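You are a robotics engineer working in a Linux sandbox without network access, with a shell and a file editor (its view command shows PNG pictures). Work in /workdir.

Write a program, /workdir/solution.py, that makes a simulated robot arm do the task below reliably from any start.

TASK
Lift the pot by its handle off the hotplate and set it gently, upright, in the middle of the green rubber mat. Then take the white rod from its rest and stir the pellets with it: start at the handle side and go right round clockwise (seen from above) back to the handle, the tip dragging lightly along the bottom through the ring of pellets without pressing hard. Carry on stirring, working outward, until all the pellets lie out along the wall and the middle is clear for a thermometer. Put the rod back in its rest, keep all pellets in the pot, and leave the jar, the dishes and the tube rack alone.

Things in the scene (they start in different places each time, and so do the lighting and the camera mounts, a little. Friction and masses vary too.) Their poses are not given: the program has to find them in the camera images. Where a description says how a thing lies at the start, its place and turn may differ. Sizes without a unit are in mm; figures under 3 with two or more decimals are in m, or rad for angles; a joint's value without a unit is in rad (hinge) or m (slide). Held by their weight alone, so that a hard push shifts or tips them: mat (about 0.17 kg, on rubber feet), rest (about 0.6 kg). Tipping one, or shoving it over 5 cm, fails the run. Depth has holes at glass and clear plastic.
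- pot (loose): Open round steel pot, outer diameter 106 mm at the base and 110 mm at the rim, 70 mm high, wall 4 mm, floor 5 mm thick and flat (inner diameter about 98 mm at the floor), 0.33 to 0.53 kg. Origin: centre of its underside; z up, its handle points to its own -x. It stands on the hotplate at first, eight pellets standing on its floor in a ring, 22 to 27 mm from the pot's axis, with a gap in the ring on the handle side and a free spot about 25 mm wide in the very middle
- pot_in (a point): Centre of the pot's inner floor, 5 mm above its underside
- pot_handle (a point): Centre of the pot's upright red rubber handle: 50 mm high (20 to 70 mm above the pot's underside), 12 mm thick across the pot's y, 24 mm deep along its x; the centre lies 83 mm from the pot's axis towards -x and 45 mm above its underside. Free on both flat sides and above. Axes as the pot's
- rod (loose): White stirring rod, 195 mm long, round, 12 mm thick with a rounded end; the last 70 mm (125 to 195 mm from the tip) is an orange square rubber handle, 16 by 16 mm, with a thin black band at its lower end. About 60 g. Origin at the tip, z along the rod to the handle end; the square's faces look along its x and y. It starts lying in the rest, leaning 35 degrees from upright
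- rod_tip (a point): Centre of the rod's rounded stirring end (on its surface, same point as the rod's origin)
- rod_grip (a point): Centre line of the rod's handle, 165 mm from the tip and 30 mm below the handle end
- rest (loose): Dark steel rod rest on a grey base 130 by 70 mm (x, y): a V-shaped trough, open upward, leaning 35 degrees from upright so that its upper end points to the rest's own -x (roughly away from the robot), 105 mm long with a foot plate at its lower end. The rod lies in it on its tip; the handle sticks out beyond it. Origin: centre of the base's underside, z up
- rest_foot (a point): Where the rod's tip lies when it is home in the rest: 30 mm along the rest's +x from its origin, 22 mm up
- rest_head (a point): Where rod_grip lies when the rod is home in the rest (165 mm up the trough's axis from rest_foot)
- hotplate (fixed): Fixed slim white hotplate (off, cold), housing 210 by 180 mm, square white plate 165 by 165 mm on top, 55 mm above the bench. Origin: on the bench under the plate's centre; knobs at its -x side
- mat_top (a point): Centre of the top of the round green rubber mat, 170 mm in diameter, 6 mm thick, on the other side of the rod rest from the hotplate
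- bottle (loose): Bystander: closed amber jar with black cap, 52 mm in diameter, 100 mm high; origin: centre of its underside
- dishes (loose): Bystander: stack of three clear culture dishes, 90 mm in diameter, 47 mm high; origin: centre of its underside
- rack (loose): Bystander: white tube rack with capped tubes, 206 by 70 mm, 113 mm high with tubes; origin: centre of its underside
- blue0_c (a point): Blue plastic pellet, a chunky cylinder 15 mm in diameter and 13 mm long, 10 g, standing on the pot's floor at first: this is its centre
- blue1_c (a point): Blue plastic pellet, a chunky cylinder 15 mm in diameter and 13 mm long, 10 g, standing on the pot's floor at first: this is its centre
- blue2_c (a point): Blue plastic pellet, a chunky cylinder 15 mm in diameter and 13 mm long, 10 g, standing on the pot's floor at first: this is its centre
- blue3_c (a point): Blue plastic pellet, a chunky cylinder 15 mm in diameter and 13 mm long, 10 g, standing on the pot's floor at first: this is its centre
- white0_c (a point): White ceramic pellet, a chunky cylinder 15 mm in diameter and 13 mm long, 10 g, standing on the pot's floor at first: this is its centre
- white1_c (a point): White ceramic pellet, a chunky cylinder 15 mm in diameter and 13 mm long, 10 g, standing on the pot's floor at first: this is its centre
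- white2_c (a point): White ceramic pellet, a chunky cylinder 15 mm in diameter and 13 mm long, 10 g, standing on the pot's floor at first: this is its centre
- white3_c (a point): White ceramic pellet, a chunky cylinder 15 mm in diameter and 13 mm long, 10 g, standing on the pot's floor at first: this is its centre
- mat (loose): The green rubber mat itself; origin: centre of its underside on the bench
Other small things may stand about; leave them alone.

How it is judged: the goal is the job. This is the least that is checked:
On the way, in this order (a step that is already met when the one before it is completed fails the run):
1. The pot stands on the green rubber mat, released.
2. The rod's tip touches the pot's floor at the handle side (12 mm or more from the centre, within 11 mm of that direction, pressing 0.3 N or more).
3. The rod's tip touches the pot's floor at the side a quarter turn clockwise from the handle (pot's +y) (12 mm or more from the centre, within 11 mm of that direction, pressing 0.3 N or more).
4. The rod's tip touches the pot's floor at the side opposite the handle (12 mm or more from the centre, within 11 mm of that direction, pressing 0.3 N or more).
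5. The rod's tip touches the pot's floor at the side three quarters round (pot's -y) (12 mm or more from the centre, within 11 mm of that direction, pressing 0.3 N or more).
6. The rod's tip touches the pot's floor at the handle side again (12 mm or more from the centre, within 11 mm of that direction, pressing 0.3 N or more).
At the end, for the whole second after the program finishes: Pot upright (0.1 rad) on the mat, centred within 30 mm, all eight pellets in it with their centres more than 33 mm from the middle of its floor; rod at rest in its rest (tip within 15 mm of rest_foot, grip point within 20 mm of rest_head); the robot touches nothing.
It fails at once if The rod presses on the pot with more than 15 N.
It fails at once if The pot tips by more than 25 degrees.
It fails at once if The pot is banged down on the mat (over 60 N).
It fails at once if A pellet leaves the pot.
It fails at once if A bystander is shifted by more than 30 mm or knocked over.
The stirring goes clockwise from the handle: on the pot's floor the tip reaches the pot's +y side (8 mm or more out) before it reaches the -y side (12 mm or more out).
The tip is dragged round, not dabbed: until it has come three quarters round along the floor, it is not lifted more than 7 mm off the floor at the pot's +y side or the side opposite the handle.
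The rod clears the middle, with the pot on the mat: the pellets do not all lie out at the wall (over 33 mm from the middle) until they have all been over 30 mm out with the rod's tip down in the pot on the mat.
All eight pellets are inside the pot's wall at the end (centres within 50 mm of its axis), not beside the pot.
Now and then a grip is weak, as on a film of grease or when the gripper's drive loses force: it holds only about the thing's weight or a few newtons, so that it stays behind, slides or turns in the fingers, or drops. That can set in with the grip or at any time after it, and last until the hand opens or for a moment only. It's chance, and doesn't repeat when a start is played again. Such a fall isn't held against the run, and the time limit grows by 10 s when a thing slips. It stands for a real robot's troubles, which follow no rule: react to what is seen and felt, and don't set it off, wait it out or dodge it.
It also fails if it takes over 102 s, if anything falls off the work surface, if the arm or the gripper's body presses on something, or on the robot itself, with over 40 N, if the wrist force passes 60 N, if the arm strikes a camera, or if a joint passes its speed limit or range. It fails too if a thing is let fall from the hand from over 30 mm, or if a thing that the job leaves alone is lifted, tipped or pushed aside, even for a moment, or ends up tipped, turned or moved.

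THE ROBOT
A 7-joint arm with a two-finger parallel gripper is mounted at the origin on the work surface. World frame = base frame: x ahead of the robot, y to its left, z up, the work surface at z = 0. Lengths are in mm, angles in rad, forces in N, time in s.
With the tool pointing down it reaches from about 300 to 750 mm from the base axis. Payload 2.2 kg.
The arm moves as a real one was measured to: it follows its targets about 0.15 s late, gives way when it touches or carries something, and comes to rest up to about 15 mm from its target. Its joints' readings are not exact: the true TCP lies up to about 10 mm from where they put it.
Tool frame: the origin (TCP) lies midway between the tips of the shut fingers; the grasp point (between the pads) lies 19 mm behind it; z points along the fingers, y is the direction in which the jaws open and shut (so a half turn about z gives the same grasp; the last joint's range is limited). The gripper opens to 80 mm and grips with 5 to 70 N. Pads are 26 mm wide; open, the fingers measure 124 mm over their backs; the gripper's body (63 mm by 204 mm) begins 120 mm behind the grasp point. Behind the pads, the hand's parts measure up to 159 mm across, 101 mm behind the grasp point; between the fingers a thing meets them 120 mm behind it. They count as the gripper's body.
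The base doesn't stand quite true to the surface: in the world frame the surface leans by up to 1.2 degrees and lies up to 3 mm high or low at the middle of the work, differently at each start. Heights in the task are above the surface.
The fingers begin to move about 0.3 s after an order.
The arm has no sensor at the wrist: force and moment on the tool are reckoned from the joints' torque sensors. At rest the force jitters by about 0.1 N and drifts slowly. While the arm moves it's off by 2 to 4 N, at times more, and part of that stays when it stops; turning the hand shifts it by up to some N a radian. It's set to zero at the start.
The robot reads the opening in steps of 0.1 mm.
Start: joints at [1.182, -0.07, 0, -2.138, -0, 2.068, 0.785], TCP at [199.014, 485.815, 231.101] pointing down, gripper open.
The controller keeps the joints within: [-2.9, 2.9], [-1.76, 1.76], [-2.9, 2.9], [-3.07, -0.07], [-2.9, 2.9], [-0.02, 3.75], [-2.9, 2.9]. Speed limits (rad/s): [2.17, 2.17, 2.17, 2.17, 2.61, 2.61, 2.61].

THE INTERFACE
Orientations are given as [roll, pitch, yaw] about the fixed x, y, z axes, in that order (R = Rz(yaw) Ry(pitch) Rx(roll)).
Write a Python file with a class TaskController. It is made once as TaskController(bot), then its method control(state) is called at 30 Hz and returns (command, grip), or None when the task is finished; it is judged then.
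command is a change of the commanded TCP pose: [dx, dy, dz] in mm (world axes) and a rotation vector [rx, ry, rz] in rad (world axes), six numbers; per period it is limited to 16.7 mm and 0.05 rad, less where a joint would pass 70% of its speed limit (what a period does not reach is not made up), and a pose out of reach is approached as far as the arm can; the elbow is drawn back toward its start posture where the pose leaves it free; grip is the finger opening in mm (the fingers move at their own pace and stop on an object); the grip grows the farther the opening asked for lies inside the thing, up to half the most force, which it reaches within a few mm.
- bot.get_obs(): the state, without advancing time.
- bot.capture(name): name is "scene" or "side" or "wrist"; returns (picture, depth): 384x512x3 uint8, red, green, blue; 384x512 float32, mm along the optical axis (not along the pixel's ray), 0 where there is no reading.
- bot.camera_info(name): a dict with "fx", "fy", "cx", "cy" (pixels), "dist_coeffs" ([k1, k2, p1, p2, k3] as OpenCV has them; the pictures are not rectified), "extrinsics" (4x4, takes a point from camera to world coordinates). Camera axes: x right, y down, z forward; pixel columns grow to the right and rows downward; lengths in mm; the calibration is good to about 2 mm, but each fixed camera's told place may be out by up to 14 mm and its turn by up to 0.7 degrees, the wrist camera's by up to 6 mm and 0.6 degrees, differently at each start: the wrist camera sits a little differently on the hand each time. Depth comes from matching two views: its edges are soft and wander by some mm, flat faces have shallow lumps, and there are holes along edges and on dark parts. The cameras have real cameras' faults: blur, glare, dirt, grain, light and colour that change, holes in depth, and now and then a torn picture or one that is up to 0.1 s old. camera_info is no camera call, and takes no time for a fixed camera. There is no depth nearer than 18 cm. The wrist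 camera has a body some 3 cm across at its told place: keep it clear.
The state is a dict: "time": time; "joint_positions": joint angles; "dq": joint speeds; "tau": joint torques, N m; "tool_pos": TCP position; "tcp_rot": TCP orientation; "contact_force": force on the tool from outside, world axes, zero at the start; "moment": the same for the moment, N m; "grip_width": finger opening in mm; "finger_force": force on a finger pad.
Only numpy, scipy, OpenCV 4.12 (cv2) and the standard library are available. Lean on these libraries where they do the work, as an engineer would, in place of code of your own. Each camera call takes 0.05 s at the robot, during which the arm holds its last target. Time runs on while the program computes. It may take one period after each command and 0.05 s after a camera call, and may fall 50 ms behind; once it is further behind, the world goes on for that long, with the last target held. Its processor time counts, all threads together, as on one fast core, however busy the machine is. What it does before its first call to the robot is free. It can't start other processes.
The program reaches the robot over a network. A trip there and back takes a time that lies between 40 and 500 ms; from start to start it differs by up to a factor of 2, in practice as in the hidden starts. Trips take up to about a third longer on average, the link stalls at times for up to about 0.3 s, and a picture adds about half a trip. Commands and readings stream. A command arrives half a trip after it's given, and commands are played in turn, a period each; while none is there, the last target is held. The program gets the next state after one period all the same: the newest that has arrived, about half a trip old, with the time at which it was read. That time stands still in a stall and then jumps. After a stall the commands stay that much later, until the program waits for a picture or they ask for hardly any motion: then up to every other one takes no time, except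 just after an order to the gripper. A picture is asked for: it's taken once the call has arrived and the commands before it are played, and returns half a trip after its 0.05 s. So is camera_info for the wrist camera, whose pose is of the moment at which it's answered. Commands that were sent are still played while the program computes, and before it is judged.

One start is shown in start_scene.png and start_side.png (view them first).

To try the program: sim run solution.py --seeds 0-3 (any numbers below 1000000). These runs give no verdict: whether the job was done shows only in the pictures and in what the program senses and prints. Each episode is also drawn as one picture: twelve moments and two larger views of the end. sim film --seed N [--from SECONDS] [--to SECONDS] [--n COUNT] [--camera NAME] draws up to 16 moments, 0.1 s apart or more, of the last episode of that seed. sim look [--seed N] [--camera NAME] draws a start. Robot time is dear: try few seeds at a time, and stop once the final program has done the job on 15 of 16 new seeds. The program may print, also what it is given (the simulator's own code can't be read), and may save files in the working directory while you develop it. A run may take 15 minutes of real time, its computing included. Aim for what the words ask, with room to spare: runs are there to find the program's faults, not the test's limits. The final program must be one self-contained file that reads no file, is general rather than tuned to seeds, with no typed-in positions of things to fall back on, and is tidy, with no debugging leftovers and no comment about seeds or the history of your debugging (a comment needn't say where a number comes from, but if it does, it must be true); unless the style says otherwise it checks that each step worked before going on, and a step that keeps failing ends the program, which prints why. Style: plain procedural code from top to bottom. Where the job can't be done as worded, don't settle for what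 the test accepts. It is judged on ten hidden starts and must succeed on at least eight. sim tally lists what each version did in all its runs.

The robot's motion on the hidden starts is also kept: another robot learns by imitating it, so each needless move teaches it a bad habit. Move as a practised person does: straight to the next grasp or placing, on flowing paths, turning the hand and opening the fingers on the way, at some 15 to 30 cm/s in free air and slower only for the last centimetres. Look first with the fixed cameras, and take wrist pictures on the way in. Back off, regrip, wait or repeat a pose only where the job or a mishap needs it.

View /workdir/start_scene.png

View /workdir/start_side.png

```bash
cd /workdir; ls -la; sim --help; sim run --help; sim look --help; sim film --help; nproc; python3 -c "import cv2,scipy,matplotlib;print(1)"
```

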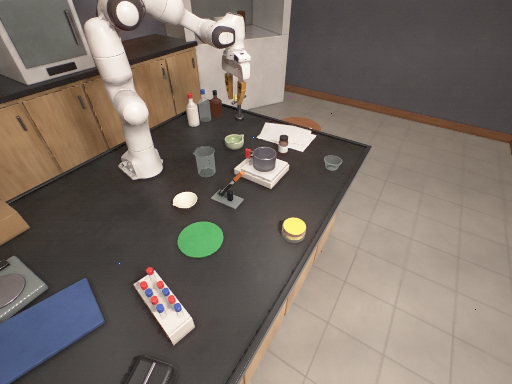

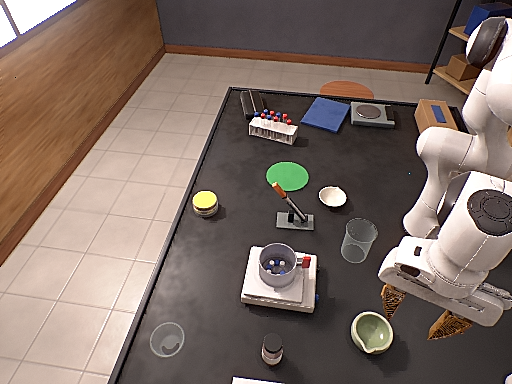

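```text
total 596
drwxr-xr-x  3 agent agent   4096 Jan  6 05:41 .
drwxr-xr-x 23 root  root    4096 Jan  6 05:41 ..
drwxr-xr-x  2 agent agent   4096 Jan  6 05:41 pics
-rw-r--r--  1 agent agent 278731 Jan  1  1970 start_scene.png
-rw-r--r--  1 agent agent 314733 Jan  1  1970 start_side.png
usage: sim [-h] {run,look,film,tally} ...

positional arguments:
  {run,look,film,tally}

options:
  -h, --help            show this help message and exit
usage: sim run [-h] [--seeds SEEDS] [--film] program

positional arguments:
  program

options:
  -h, --help     show this help message and exit
  --seeds SEEDS
  --film
usage: sim look [-h] [--seed SEED] [--camera CAMERA]

options:
  -h, --help       show this help message and exit
  --seed SEED
  --camera CAMERA
usage: sim film [-h] [--seed SEED] [--from START] [--to STOP] [--n N]
                [--camera CAMERA]

options:
  -h, --help       show this help message and exit
  --seed SEED
  --from START
  --to STOP
  --n N
  --camera CAMERA
4
Traceback (most recent call last):
  File "<string>", line 1, in <module>
    import cv2,scipy,matplotlib;print(1)
    ^^^^^^^^^^^^^^^^^^^^^^^^^^^
ModuleNotFoundError: No module named 'matplotlib'
```

```bash
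cd /workdir; for s in 0 1 2 3; do sim look --seed $s; done; sim look --seed 0 --camera wrist; ls pics; sim tally; python3 -V; python3 -c "import cv2,scipy,numpy;print(cv2.__version__,scipy.__version__,numpy.__version__)"
```

```text
picture: /workdir/pics/look_1.png
picture: /workdir/pics/look_2.png
picture: /workdir/pics/look_3.png
picture: /workdir/pics/look_4.png
picture: /workdir/pics/look_5.png
look_1.png
look_2.png
look_3.png
look_4.png
look_5.png
no runs yet
Python 3.13.15
4.12.0 1.16.1 2.3.5
```

View /workdir/pics/look_1.png

View /workdir/pics/look_2.png

View /workdir/pics/look_5.png

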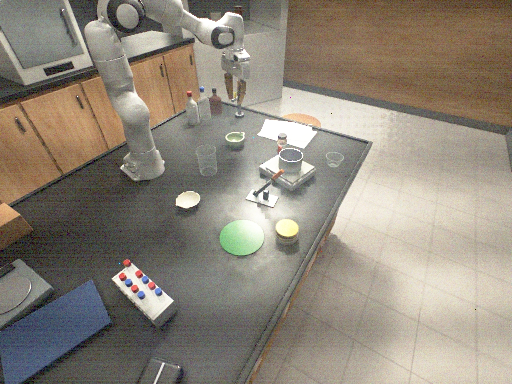

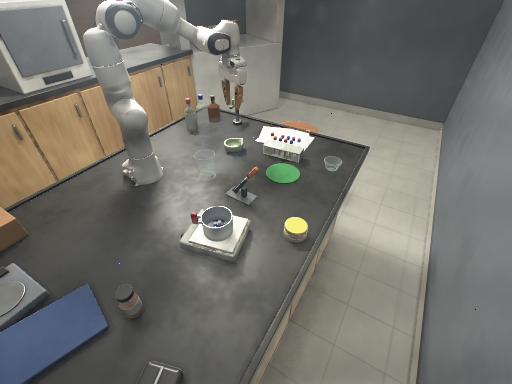

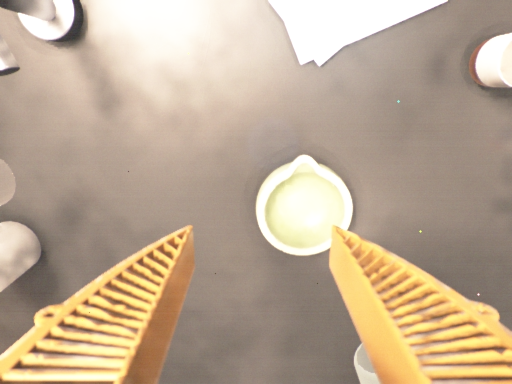

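```bash
cd /workdir; mkdir -p dev data; cat > dev/grab.py <<'E'
import numpy as np, pickle, os, time
class TaskController:
    def __init__(s,bot):
        s.bot=bot
    def control(s,st):
        d={'st':st}
        for n in ('scene','side','wrist'):
            t=s.bot.get_obs()['time']
            im,dp=s.bot.capture(n); d[n]=(im,dp,s.bot.camera_info(n))
            print(n,t,s.bot.get_obs()['time'])
        k=len([f for f in os.listdir('/workdir/data') if f.startswith('g')])
        pickle.dump(d,open(f'/workdir/data/g{k}.pkl','wb'))
        if k==0:
            np.set_printoptions(precision=4,suppress=True)
            print(st)
            for n in ('scene','side','wrist'): print(d[n][2])
        return None
E
time sim run dev/grab.py --seeds 0-7; ls data pics
```

```text
seed 0: ran (2.16 s)
  peaks (forces smoothed over 0.04 s; joint_speed as a share of its limit): {'wrist_N': 0.04, 'joint_speed': 0.0}
  printed:
    scene 0.0 0.1833
    side 0.1833 0.4167
    wrist 0.4167 0.8
seed 1: ran (2.13 s)
  peaks (forces smoothed over 0.04 s; joint_speed as a share of its limit): {'wrist_N': 0.05, 'joint_speed': 0.0}
  printed:
    scene 0.0 0.175
    side 0.175 0.4
    wrist 0.4 0.775
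seed 2: ran (2.02 s)
  peaks (forces smoothed over 0.04 s; joint_speed as a share of its limit): {'wrist_N': 0.07, 'joint_speed': 0.0}
  printed:
    scene 0.0 0.15
    side 0.15 0.3583
    wrist 0.3583 0.6667
seed 3: ran (1.9 s)
  peaks (forces smoothed over 0.04 s; joint_speed as a share of its limit): {'wrist_N': 0.03, 'joint_speed': 0.0}
  printed:
    scene 0.0 0.1417
    side 0.1417 0.3
    wrist 0.3 0.5583
    {'time': 0.0, 'joint_positions': array([ 1.182 , -0.067 , -0.    , -2.1378,  0.    ,  2.068 ,  0.785 ]), 'dq': array([ 0.0001,  0.0006, -0.0004, -0.0008,  0.    , -0.001 , -0.0001]), 'tau': array([  0.4615, -28.8611,   0.4113,  22.941 ,   0.5816,   2.478 ,
            -0.0056]), 'tool_pos': array([198.9414, 485.6648, 229.5847]), 'tcp_rot': array([-3.1416,  0.0028,  1.182 ]), 'contact_force': array([0., 0., 0.]), 'moment': array([-0.0015, -0.002 , -0.0031]), 'finger_force': 0.0, 'grip_width': 80.514}
    {'fx': 265.7422222222222, 'fy': 265.7422222222222, 'cx': 255.5, 'cy': 191.5, 'dist_coeffs': array([ 0.001 , -0.0002,  0.    ,  0.    ,  0.    ]), 'extrinsics': array([[   0.8507,    0.3618,   -0.3813,  992.9677],
           [   0.5254,   -0.5638,    0.6373, -637.3476],
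           [   0.0156,   -0.7425,   -0.6697,  794.3015],
           [   0.    ,    0.    ,    0.    ,    1.    ]])}
    {'fx': 345.69066666666663, 'fy': 345.25333333333333, 'cx': 259.22266666666667, 'cy': 191.72933333333333, 'dist_coeffs': array([-0.0562,  0.0644,  0.0006,  0.0008, -0.0208]), 'extrinsics': array([[ -0.9898,  -0.0892,   0.1113, 452.859 ],
           [ -0.1419,   0.694 ,  -0.7058, 847.2518],
           [ -0.0143,  -0.7144,  -0.6996, 946.6059],
           [  0.    ,   0.    ,   0.    ,   1.    ]])}
    {'fx': 344.15999999999997, 'fy': 342.70933333333335, 'cx': 255.5, 'cy': 191.5, 'dist_coeffs': array([-0.0883,  0.055 ,  0.    ,  0.    ,  0.    ]), 'extrinsics': array([[  0.9254,  -0.3642,  -0.1054, 228.8662],
           [ -0.3791,  -0.8884,  -0.259 , 562.677 ],
           [  0.0007,   0.2796,  -0.9601, 415.2068],
           [  0.    ,   0.    ,   0.    ,   1.    ]])}
seed 4: ran (1.96 s)
  peaks (forces smoothed over 0.04 s; joint_speed as a share of its limit): {'wrist_N': 0.07, 'joint_speed': 0.0}
  printed:
    scene 0.0 0.1417
    side 0.1417 0.3333
    wrist 0.3333 0.6167
seed 5: ran (1.94 s)
  peaks (forces smoothed over 0.04 s; joint_speed as a share of its limit): {'wrist_N': 0.04, 'joint_speed': 0.0}
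  printed:
    scene 0.0 0.1417
    side 0.1417 0.3167
    wrist 0.3167 0.6
seed 6: ran (2.09 s)
  peaks (forces smoothed over 0.04 s; joint_speed as a share of its limit): {'wrist_N': 0.05, 'joint_speed': 0.0}
  printed:
    scene 0.0 0.1667
    side 0.1667 0.3833
    wrist 0.3833 0.7333
seed 7: ran (2.24 s)
  peaks (forces smoothed over 0.04 s; joint_speed as a share of its limit): {'wrist_N': 0.05, 'joint_speed': 0.0}
  printed:
    scene 0.0 0.1917
    side 0.1917 0.4583
    wrist 0.4583 0.875
8 run
data:
g0.pkl
g1.pkl
g2.pkl
g3.pkl
g4.pkl
g5.pkl
g6.pkl
g7.pkl

pics:
look_1.png
look_2.png
look_3.png
look_4.png
look_5.png

real	0m11.291s
user	0m0.034s
sys	0m0.000s
```

```bash
cd /workdir; cat > dev/v.py <<'E'
import numpy as np, pickle, cv2
def cloud(dp,ci):
    K=np.array([[ci['fx'],0,ci['cx']],[0,ci['fy'],ci['cy']],[0,0,1]])
    u,v=np.meshgrid(np.arange(512),np.arange(384))
    p=cv2.undistortPoints(np.stack([u,v],-1).reshape(-1,1,2).astype(np.float32),K,np.array(ci['dist_coeffs'])).reshape(384,512,2)
    P=np.dstack([p*dp[...,None],dp]);E=np.array(ci['extrinsics'])
    return P@E[:3,:3].T+E[:3,3]
def proj(X,ci):
    E=np.array(ci['extrinsics']);K=np.array([[ci['fx'],0,ci['cx']],[0,ci['fy'],ci['cy']],[0,0,1]])
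    c=(np.atleast_2d(X)-E[:3,3])@E[:3,:3]
    return cv2.projectPoints(c.astype(float),np.zeros(3),np.zeros(3),K,np.array(ci['dist_coeffs']))[0].reshape(-1,2)
if __name__=='__main__':
  for cam,(x0,x1,y0,y1) in (('side',(170,390,130,350)),('scene',(150,350,110,310))):
    rows=[];rows2=[]
    for k in range(8):
        im,dp,ci=pickle.load(open(f'data/g{k}.pkl','rb'))[cam]
        W=cloud(dp,ci)
        z=cv2.applyColorMap(np.clip((W[...,2]+20)*1.4,0,255).astype(np.uint8),cv2.COLORMAP_TURBO);z[dp==0]=0
        rows.append(cv2.resize(im[y0:y1,x0:x1,::-1],None,fx=2,fy=2,interpolation=cv2.INTER_CUBIC));rows2.append(cv2.resize(z[y0:y1,x0:x1],None,fx=2,fy=2,interpolation=0))
    cv2.imwrite(f'pics/{cam}.png',np.vstack([np.hstack(rows[:4]),np.hstack(rows2[:4]),np.hstack(rows[4:]),np.hstack(rows2[4:])]))
E
python3 dev/v.py
```

View /workdir/pics/side.png

View /workdir/pics/scene.png

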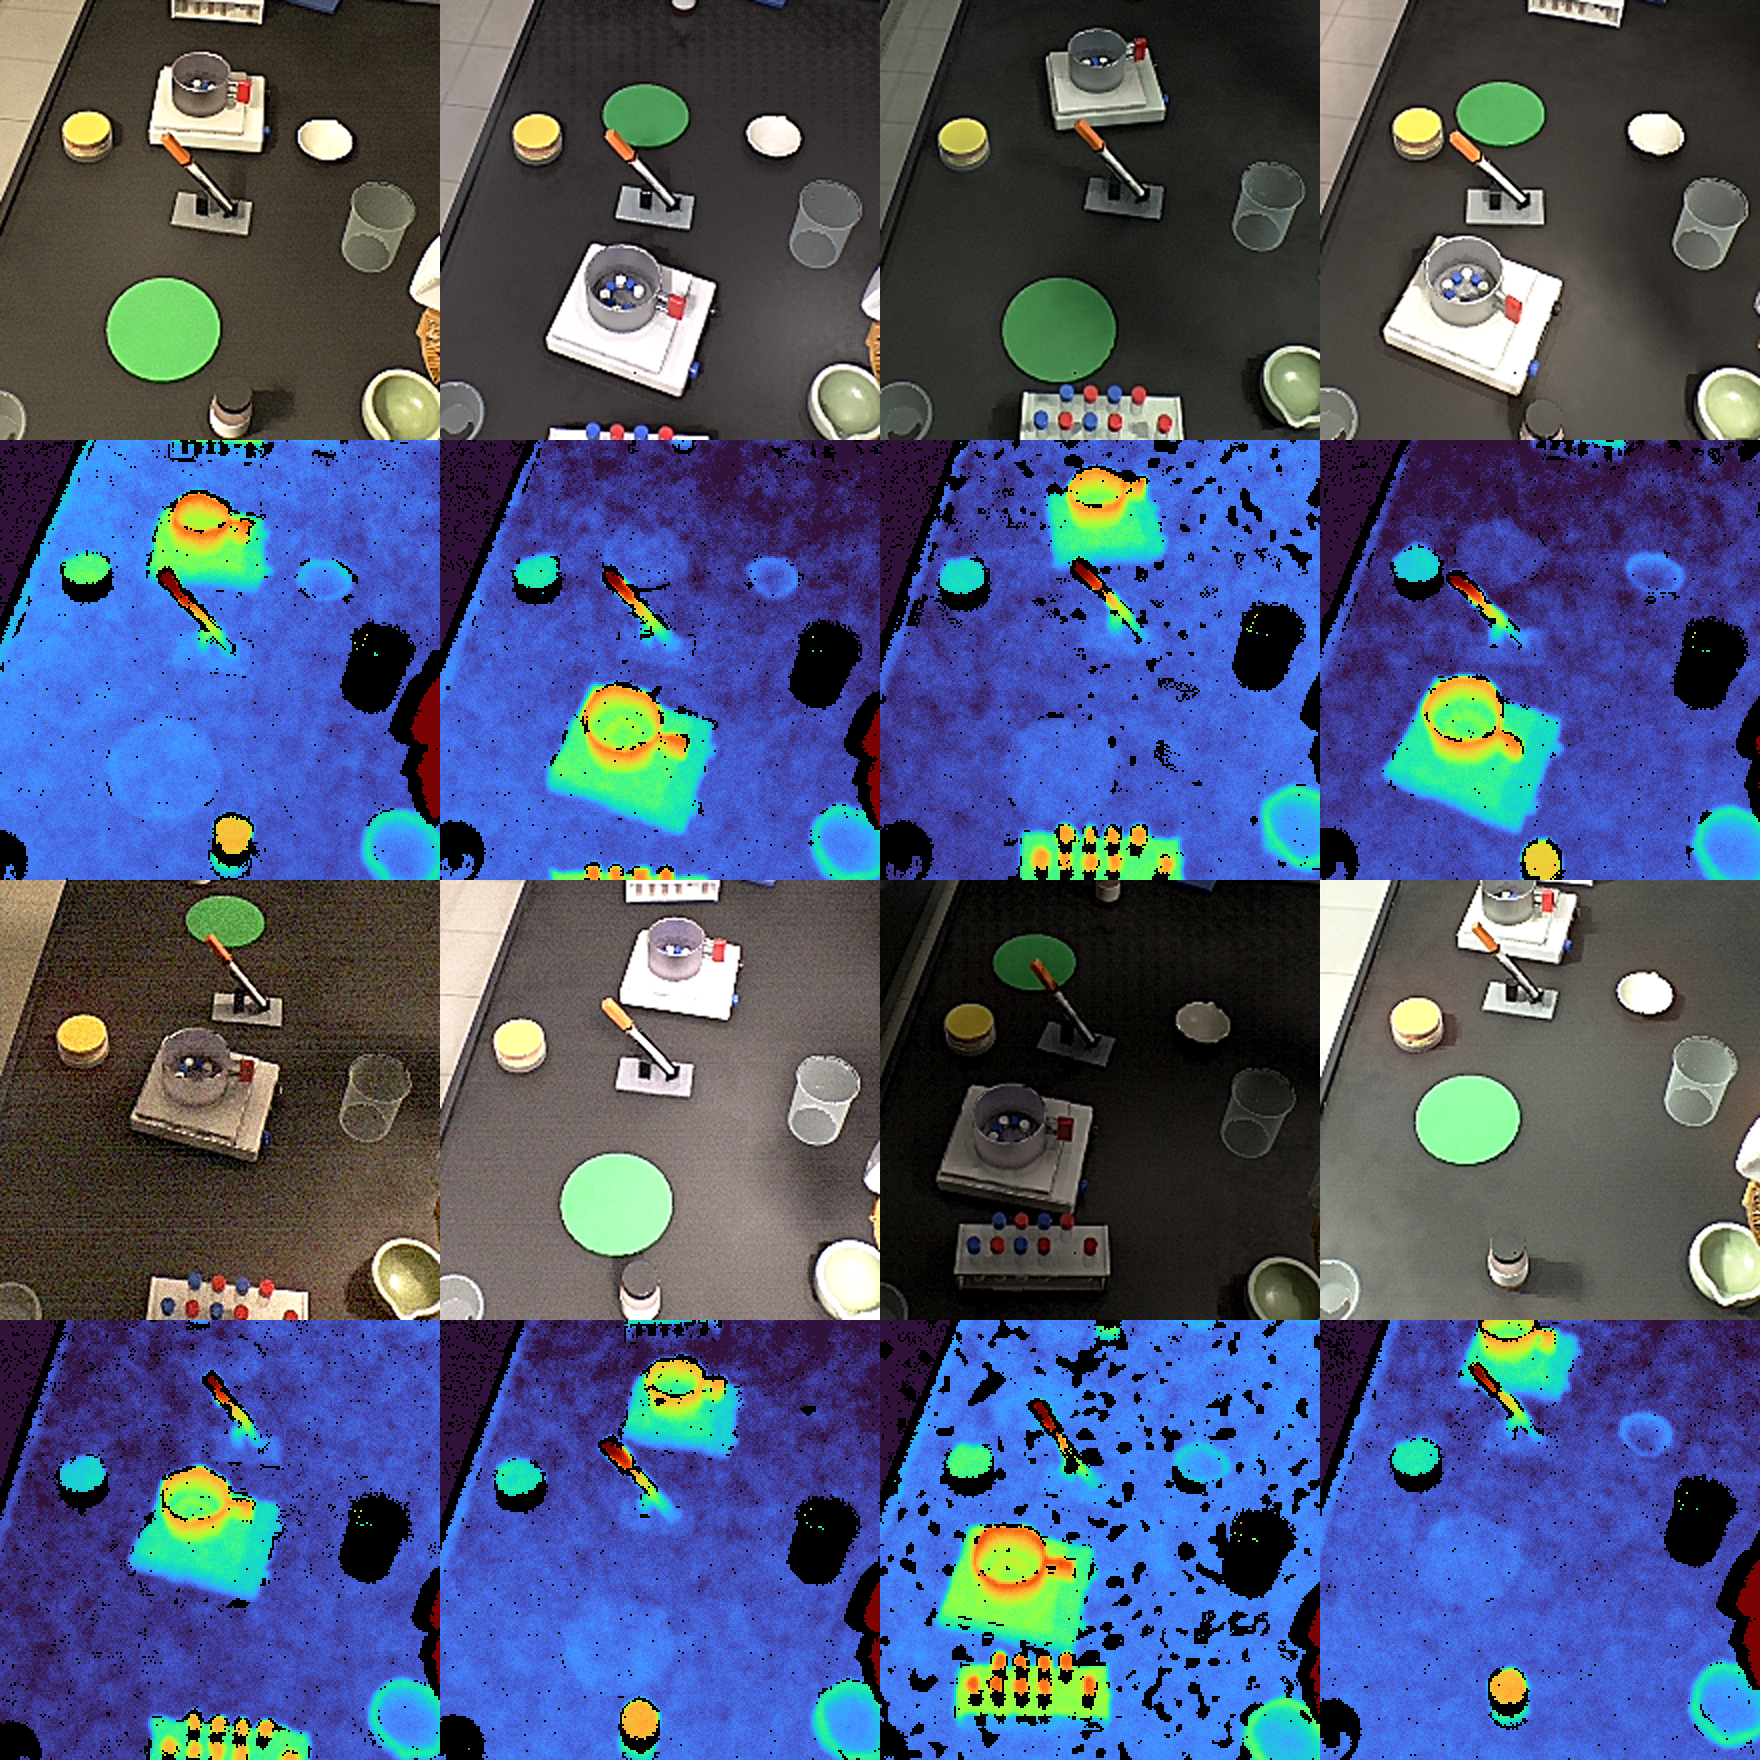

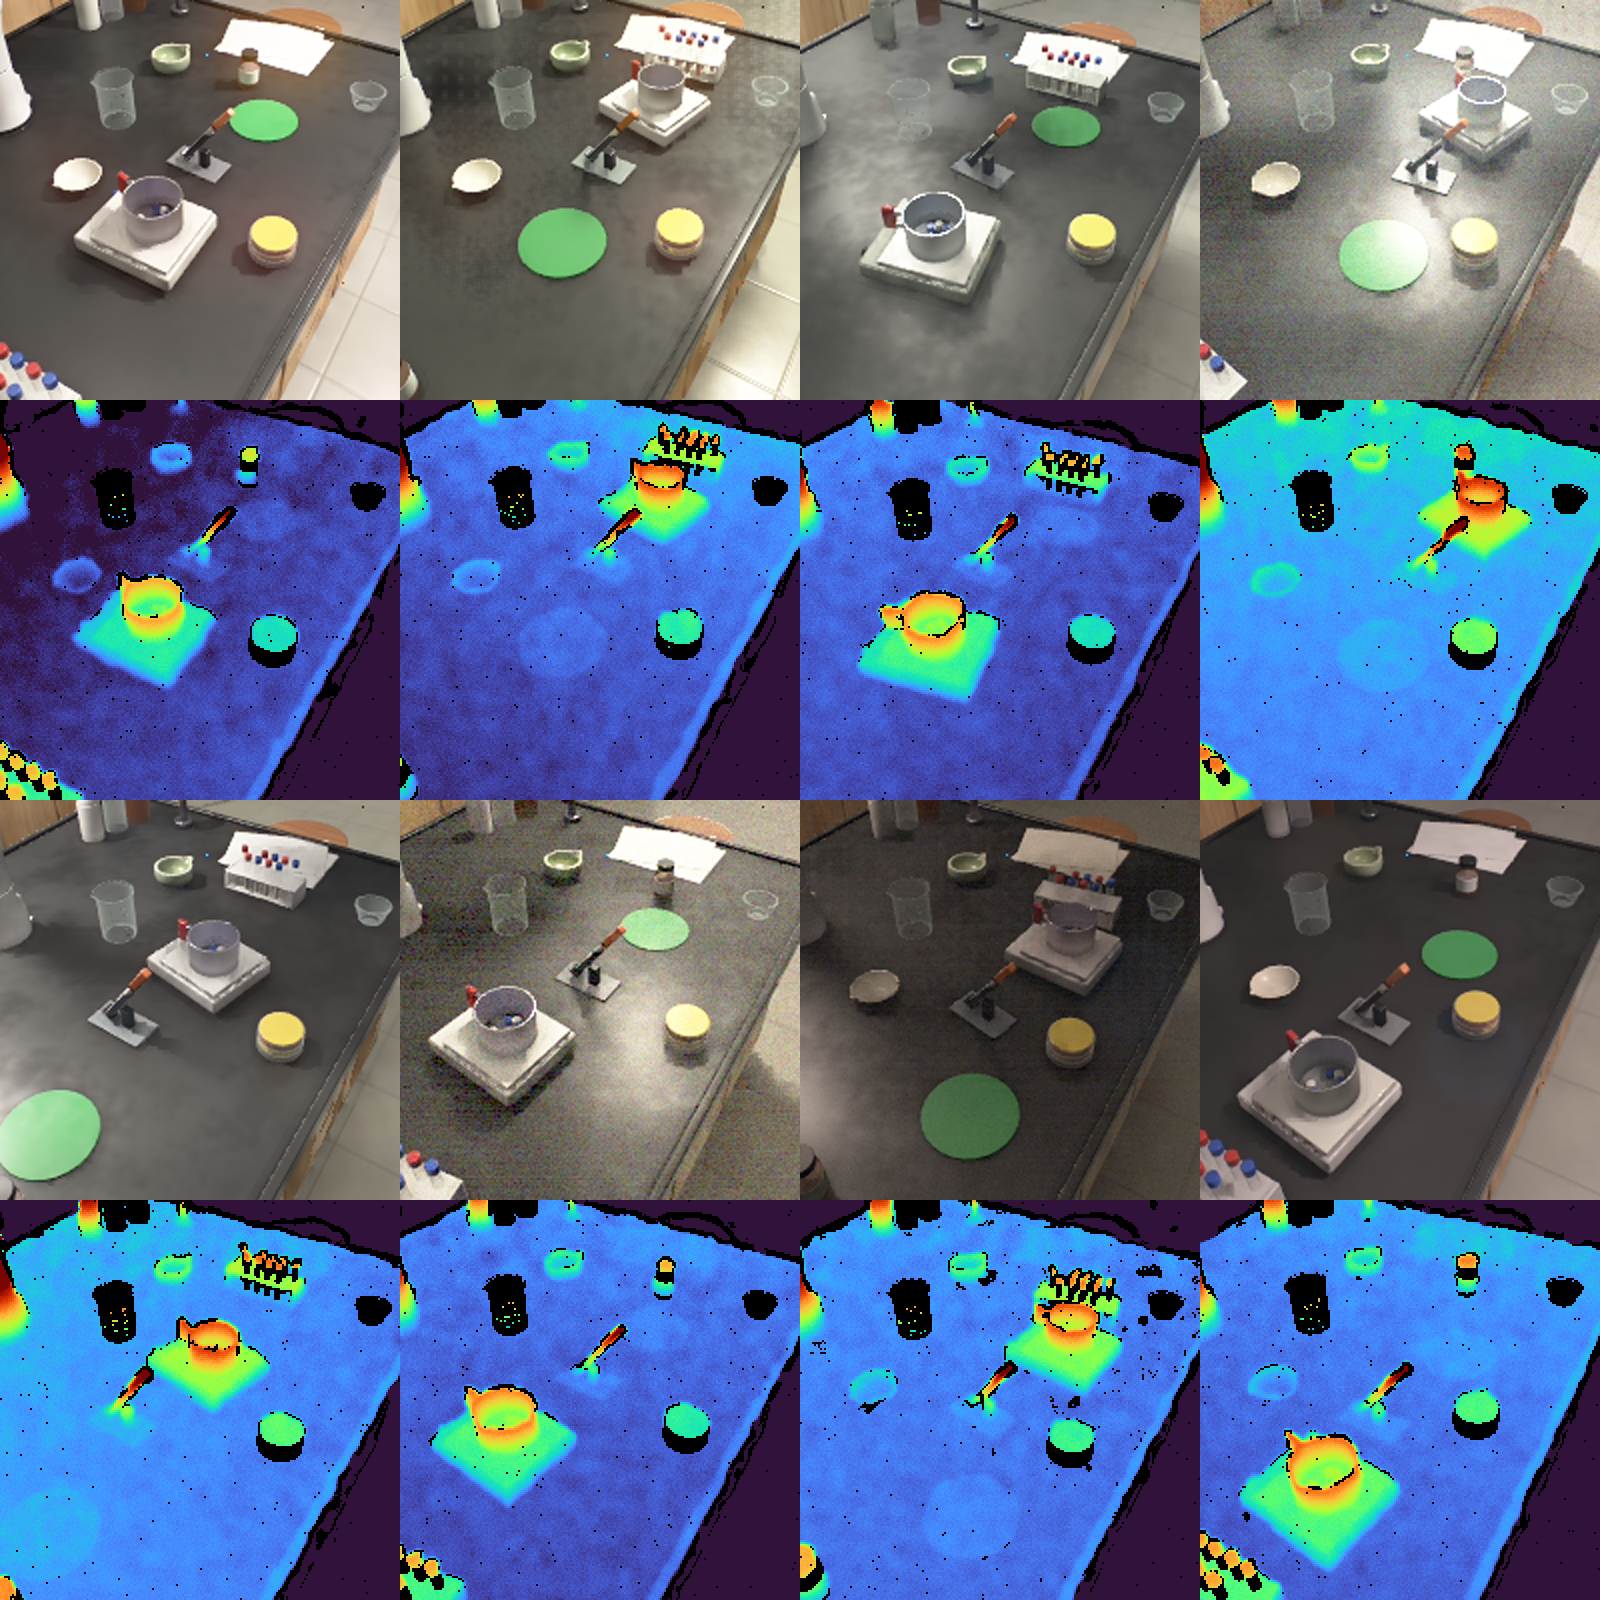

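```bash
cd /workdir; cat > dev/kin.py <<'E'
import numpy as np
from scipy.spatial.transform import Rotation as Ro
DH=[(0,333,0),(0,0,-np.pi/2),(0,316,np.pi/2),(82.5,0,np.pi/2),(-82.5,384,-np.pi/2),(0,0,np.pi/2),(88,0,np.pi/2)]
def fk(q,L=0):
    T=np.eye(4)
    for (a,d,al),t in zip(DH,q):
        c,s,ca,sa=np.cos(t),np.sin(t),np.cos(al),np.sin(al)
        T=T@np.array([[c,-s,0,a],[s*ca,c*ca,-sa,-d*sa],[s*sa,c*sa,ca,d*ca],[0,0,0,1]])
    F=np.eye(4);F[:3,:3]=Ro.from_euler('z',-np.pi/4).as_matrix();F[2,3]=107+L
    return T@F
E
cat > dev/a.py <<'E'
import sys;sys.path.insert(0,'dev')
from v import *;from kin import *
np.set_printoptions(precision=1,suppress=True,linewidth=150)
for k in range(8):
    d=pickle.load(open(f'data/g{k}.pkl','rb'));st=d['st']
    T=fk(st['joint_positions']);R=Ro.from_euler('xyz',st['tcp_rot']).as_matrix()
    E=d['wrist'][2]['extrinsics']
    print(k,T[:3,:3].T@(st['tool_pos']-T[:3,3]), R.T@(E[:3,3]-st['tool_pos']),Ro.from_matrix(R.T@E[:3,:3]).as_euler('xyz',degrees=True))
    for cam in('side','scene'):
        im,dp,ci=d[cam];W=cloud(dp,ci);f=cv2.GaussianBlur(im,(0,0),.8).astype(float)+5
        ok=(dp>0)&(W[...,0]>300)&(W[...,0]<800)&(abs(W[...,1])<450)
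        g=ok&(f[...,1]>1.25*f[...,0])&(f[...,1]>1.15*f[...,2])&(W[...,2]<30)
        o=ok&(f[...,0]>1.3*f[...,1])&(W[...,2]>140)&(W[...,2]<200)
        r=ok&(f[...,0]>1.7*f[...,1])&(W[...,2]>70)&(W[...,2]<130)&(abs(W[...,1])<330)&(W[...,0]<520)
        print('  ',cam,[ (np.median(W[m],0),m.sum()) for m in (g,o,r)])
# top-down map
d=pickle.load(open('data/g0.pkl','rb'));im,dp,ci=d['side']
xs,ys=np.meshgrid(np.arange(900,0,-1.5),np.arange(700,-700,-1.5),indexing='ij')
uv=proj(np.stack([xs,ys,0*xs],-1).reshape(-1,3),ci).reshape(*xs.shape,2).astype(np.float32)
o=cv2.remap(im[...,::-1].copy(),uv,None,1)
for x in range(0,900,100):cv2.line(o,(0,int((900-x)/1.5)),(999,int((900-x)/1.5)),(0,255,255));cv2.putText(o,str(x),(0,int((900-x)/1.5)),0,.4,(0,0,255))
for y in range(-700,700,100):cv2.line(o,(int((700-y)/1.5),0),(int((700-y)/1.5),999),(0,255,255));cv2.putText(o,str(y),(int((700-y)/1.5),12),0,.4,(0,0,255))
cv2.imwrite('pics/t.png',o)
E
python3 dev/a.py
```

View /workdir/pics/t.png

```text
0 [ -0.   -0.  205.3] [  82.1   -1.5 -185.8] [-16.1   0.   90. ]
   side [(array([563.5, 338.8,   9.6]), np.int64(2444)), (array([580.4, 112.5, 165.4]), np.int64(69)), (array([ 483.3, -100.2,  105.8]), np.int64(60))]
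   scene [(array([564.6, 327.2,  -3.3]), np.int64(576)), (array([574.3, 107.8, 152.9]), np.int64(8)), (array([ 483.4, -109.3,   99.5]), np.int64(12))]
1 [ -0.   -0.  205.3] [  82.1   -1.5 -185.8] [-16.1   0.   90. ]
   side [(array([ 588.6, -100.4,   -1.9]), np.int64(1090)), (array([613.6, 120.7, 162. ]), np.int64(53)), (array([nan, nan, nan]), np.int64(0))]
   scene [(array([ 572.5, -111.3,    3. ]), np.int64(1263)), (array([589.7, 110.4, 162. ]), np.int64(24)), (array([nan, nan, nan]), np.int64(0))]
2 [  0.   -0.  205.3] [  82.1   -1.5 -185.9] [-16.1   0.   90. ]
   side [(array([558. , 357.7,   2.4]), np.int64(2502)), (array([547.4, 102. , 158.7]), np.int64(50)), (array([ 465.6, -182.2,  101.1]), np.int64(48))]
   scene [(array([569.6, 349.2,   5.8]), np.int64(577)), (array([554.1,  93.4, 158.4]), np.int64(17)), (array([ 478. , -186.4,  115.2]), np.int64(13))]
3 [ -0.   -0.  205.3] [  82.1   -1.5 -185.8] [-16.1   0.   90. ]
   side [(array([ 612.6, -101.4,   -8.7]), np.int64(1211)), (array([641.3, 128.9, 157.8]), np.int64(49)), (array([nan, nan, nan]), np.int64(0))]
   scene [(array([ 591.2, -159.9,   20.1]), np.int64(392)), (array([635.9, 122. , 177.2]), np.int64(9)), (array([nan, nan, nan]), np.int64(0))]
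4 [ -0.   -0.  205.3] [  82.1   -1.5 -185.8] [-16.1   0.   90. ]
   side [(array([ 503.8, -349.6,   -5.3]), np.int64(753)), (array([525.9, -90.5, 158.4]), np.int64(25)), (array([461.4, 132.2,  98.5]), np.int64(72))]
   scene [(array([ 513.5, -340.7,   21.3]), np.int64(1569)), (array([509.5, -88. , 170.3]), np.int64(45)), (array([445.2, 132.8, 116.2]), np.int64(20))]
5 [ -0.   -0.  205.3] [  82.1   -1.5 -185.9] [-16.1   0.   90. ]
   side [(array([562.2, 331.9,   7.1]), np.int64(2178)), (array([594.5,  77.9, 156.8]), np.int64(20)), (array([ 429.5, -162. ,   88.2]), np.int64(37))]
   scene [(array([547.9, 327. ,   9.9]), np.int64(366)), (array([589.3,  66.5, 161.4]), np.int64(22)), (array([ 428.9, -175.1,  108.2]), np.int64(30))]
6 [  0.   -0.  205.3] [  82.1   -1.5 -185.8] [-16.1   0.   90. ]
   side [(array([ 674.8, -213. ,   13.6]), np.int64(855)), (array([614.5,  -8.7, 163.9]), np.int64(55)), (array([nan, nan, nan]), np.int64(0))]
   scene [(array([ 670.9, -221.6,   10.1]), np.int64(1665)), (array([615.8, -23.3, 163.1]), np.int64(24)), (array([504.6, 297.9,  75.5]), np.int64(5))]
7 [ -0.   -0.  205.3] [  82.1   -1.5 -185.9] [-16.1   0.   90. ]
   side [(array([618. , 220.4,   5.2]), np.int64(1945)), (array([628.2, -59.9, 154.3]), np.int64(34)), (array([ 517.4, -237.2,   93.6]), np.int64(15))]
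   scene [(array([614.8, 209.5,  16.6]), np.int64(768)), (array([616.5, -63.2, 163.7]), np.int64(27)), (array([ 509. , -232.5,  108.4]), np.int64(23))]
numpy/_core/fromnumeric.py:3860: RuntimeWarning: Mean of empty slice.
  return _methods._mean(a, axis=axis, dtype=dtype,
numpy/_core/_methods.py:136: RuntimeWarning: invalid value encountered in divide
  ret = um.true_divide(
```

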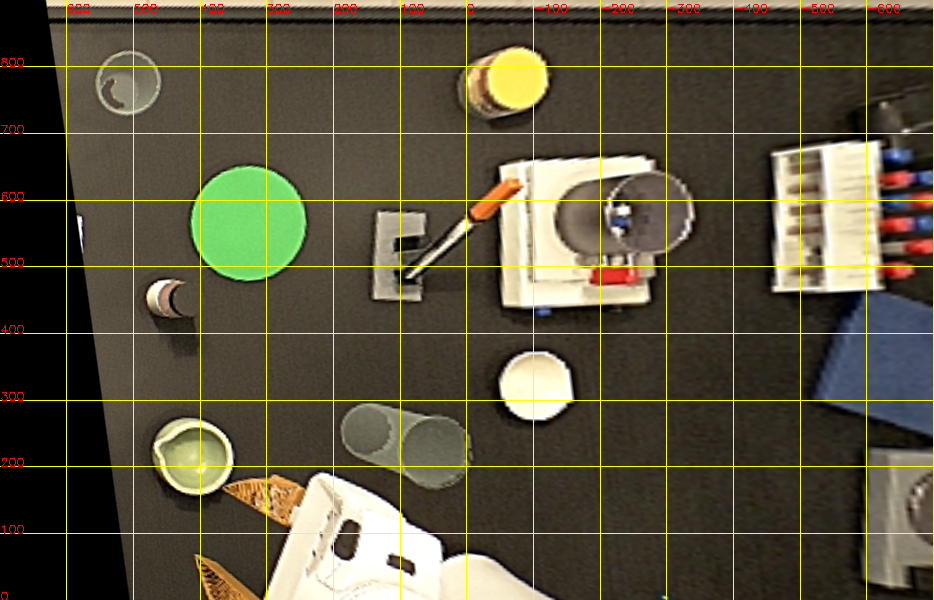

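```bash
cd /workdir; cat > dev/per.py <<'E'
import cv2
import numpy as np
from scipy.optimize import least_squares
from scipy.spatial.transform import Rotation

UP = np.array([0.0, 0.0, 1.0])
LEAN = np.radians(35)
_rays={}
def unit(v): return v/np.linalg.norm(v)
def heading(a): return np.array([np.cos(a),np.sin(a),0.0])
def lens(info):
    return np.array([[info['fx'],0,info['cx']],[0,info['fy'],info['cy']],[0,0,1.]]),np.array(info['dist_coeffs'],float)
def pixel_rays(info):
    K,D=lens(info)
    uv=np.mgrid[0:512,0:384].T.reshape(-1,1,2).astype(np.float32)
    xy=cv2.undistortPoints(uv,K,D).reshape(384,512,2)
    return np.dstack([xy,np.ones((384,512),np.float32)])
def fit_plane(p):
    A=np.c_[p[:,:2],np.ones(len(p))]
    c=np.array([0,0,np.median(p[:,2])])
    for band in (30,15,8,5):
        k=abs(A@c-p[:,2])<band
        c=np.linalg.lstsq(A[k],p[k,2],rcond=None)[0]
    return c
def bench_cloud(im,dp,info):
    E=np.array(info['extrinsics']);d=pixel_rays(info)@E[:3,:3].T;o=E[:3,3]
    P=o+d*dp[...,None]
    r=np.hypot(P[...,0],P[...,1])
    ok=(dp>0)&(P[...,0]>280)&(r<850)&(abs(P[...,1])<560)&(abs(P[...,2])<260)
    c=fit_plane(P[ok][::5])
    P=P[ok];d=d[ok]
    h=P[:,2]-P[:,:2]@c[:2]-c[2]
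    Q=o+d*((h-o[2])/d[:,2])[:,None]
    rgb=cv2.GaussianBlur(im,(0,0),0.7)[ok].astype(float)+6
    grey=np.median(rgb[abs(h)<5],0)
    rgb=rgb/grey
    return Q,rgb/rgb.sum(1,keepdims=True)
CELL=4;X0=np.array([250,-600]);SH=(170,300)
def raster(P,w=None):
    ij=np.round((P[:,:2]-X0)/CELL).astype(int)
    g=np.zeros(SH,np.float32);np.maximum.at(g,(ij[:,0],ij[:,1]),1 if w is None else w)
    return g
def ring(a,b):
    n=int(b/CELL)+1;r=np.hypot(*np.mgrid[-n:n+1,-n:n+1])*CELL
    k=((r>=a)&(r<=b)).astype(np.float32);return k/k.sum()
def cover(P,a,b):
    g=cv2.morphologyEx(raster(P),cv2.MORPH_CLOSE,np.ones((3,3)))
    return cv2.filter2D(g,-1,ring(a,b),borderType=cv2.BORDER_CONSTANT)
def peak(s):
    ij=np.unravel_index(s.argmax(),s.shape);return X0+np.array(ij)*float(CELL),s.max()
def find_mat(P,c):
    G=P[(c[:,1]-np.maximum(c[:,0],c[:,2])>0.04)&(abs(P[:,2])<18)]
    return peak(cover(G,0,85)-cover(G,88,100))
def find_pot(P,c,base=55):
    h=P[:,2]-base
    top=P[(h>45)&(h<85)]
    xy,s=peak(cover(top,44,60)-cover(top,0,34)-cover(top,66,90))
    d=P[:,:2]-xy;r=np.hypot(*d.T)
    k=(r>68)&(r<105)&(h>25)&(h<85)
    a=np.arctan2(-d[k,1],-d[k,0]);w=0.02+np.clip(c[k,0]-np.maximum(c[k,1],c[k,2]),0,1)
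    if k.sum()==0: return xy,s,0,0
    sc=(np.cos(a[:,None]-a)>np.cos(.2))@w
    j=np.cos(a-a[sc.argmax()])>np.cos(.25)
    return xy,s,np.angle(w[j]@np.exp(1j*a[j])),sc.max()
def find_rod(P,c):
    o=(c[:,0]-c[:,2]>0.1)&(c[:,0]-c[:,1]>0.05)&(P[:,2]>125)&(P[:,2]<200)
    xy,s=peak(cover(P[o],0,25))
    H=P[o&(np.hypot(*(P[:,:2]-xy).T)<40)]
    g=H.mean(0)
    d=P-g
    S=d[(P[:,2]>55)&(np.hypot(*d[:,:2].T)<100)]
    best=[]
    A=np.radians(np.arange(-180,180,2.))
    for a in A:
        u=heading(a)*np.sin(LEAN)+UP*np.cos(LEAN)
        best.append(np.exp(-np.sum(np.cross(S,u)**2,1)/200).sum())
    return g,s,A[np.argmax(best)],len(H)
if __name__=='__main__':
  import pickle,time
  np.set_printoptions(precision=2,suppress=True,linewidth=150)
  for k in range(8):
    d=pickle.load(open(f'data/g{k}.pkl','rb'))
    for cam in('side','scene'):
        t=time.time();P,c=bench_cloud(*d[cam])
        print(k,cam.ljust(5),*[np.hstack(f(P,c)) for f in(find_mat,find_pot,find_rod)],round(time.time()-t,2))
E
python3 dev/per.py
```

```text
0 side  [566.   328.     0.76] [ 562.   -132.      0.64   -0.34   20.82] [578.8  103.32 156.34   0.54  -0.03  79.  ] 0.09
0 scene [566.   324.     0.78] [ 566.   -128.      0.75   -0.15    3.44] [572.16  97.38 147.51   0.19   0.03  19.  ] 0.06
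1 side  [ 590.  -104.     0.8] [570.   332.     0.63  -0.34  25.95] [607.37 119.65 153.82   0.55  -0.07  83.  ] 0.06
1 scene [ 570.   -108.      0.81] [542.   348.     0.55  -0.24   3.91] [583.04 122.15 151.61   0.52   0.1   38.  ] 0.05
2 side  [558.   356.     0.84] [ 546.   -156.      0.61    0.34   19.53] [542.07 101.62 153.4    0.4    0.    73.  ] 0.06
2 scene [566.   356.     0.81] [ 554.   -152.      0.62    0.42    9.34] [550.23  97.89 152.62   0.35  -0.03  26.  ] 0.05
3 side  [610.   -96.     0.82] [602.   320.     0.61  -0.52  22.32] [633.04 133.75 157.26   0.5    0.14  80.  ] 0.06
3 scene [ 598.   -108.      0.54] [590.   352.     0.53  -0.5    1.51] [626.37 147.24 157.52   0.23   0.28  29.  ] 0.06
4 side  [ 510.   -340.      0.66] [542.   128.     0.67  -0.11  17.53] [518.63 -81.16 152.81   0.37  -0.03  46.  ] 0.06
4 scene [ 490.  -336.     0.9] [518.   144.     0.57  -0.08   6.15] [498.53 -73.33 154.51   0.46   0.07  45.  ] 0.06
5 side  [562.   324.     0.85] [ 510.   -160.      0.68   -0.09   12.78] [589.48  79.76 152.89   0.27  -0.03  39.  ] 0.06
5 scene [554.   324.     0.85] [ 502.   -176.      0.65   -0.07    6.19] [580.6   75.77 148.8    0.39   0.14  36.  ] 0.06
6 side  [ 666.   -220.      0.57] [630.   240.     0.56  -0.08  27.46] [616.68 -21.15 155.05   0.4   -0.24  58.  ] 0.06
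6 scene [ 662.   -212.      0.81] [622.   256.     0.51   0.02   5.28] [609.57 -15.77 152.23   0.36  -0.17  28.  ] 0.06
7 side  [618.  212.    0.8] [ 602.   -252.      0.59   -0.36   18.34] [622.65 -56.64 153.89   0.52  -0.07  50.  ] 0.06
7 scene [610.   224.     0.65] [ 590.   -252.      0.62   -0.26    6.12] [610.44 -55.45 154.03   0.35  -0.1   31.  ] 0.06
```

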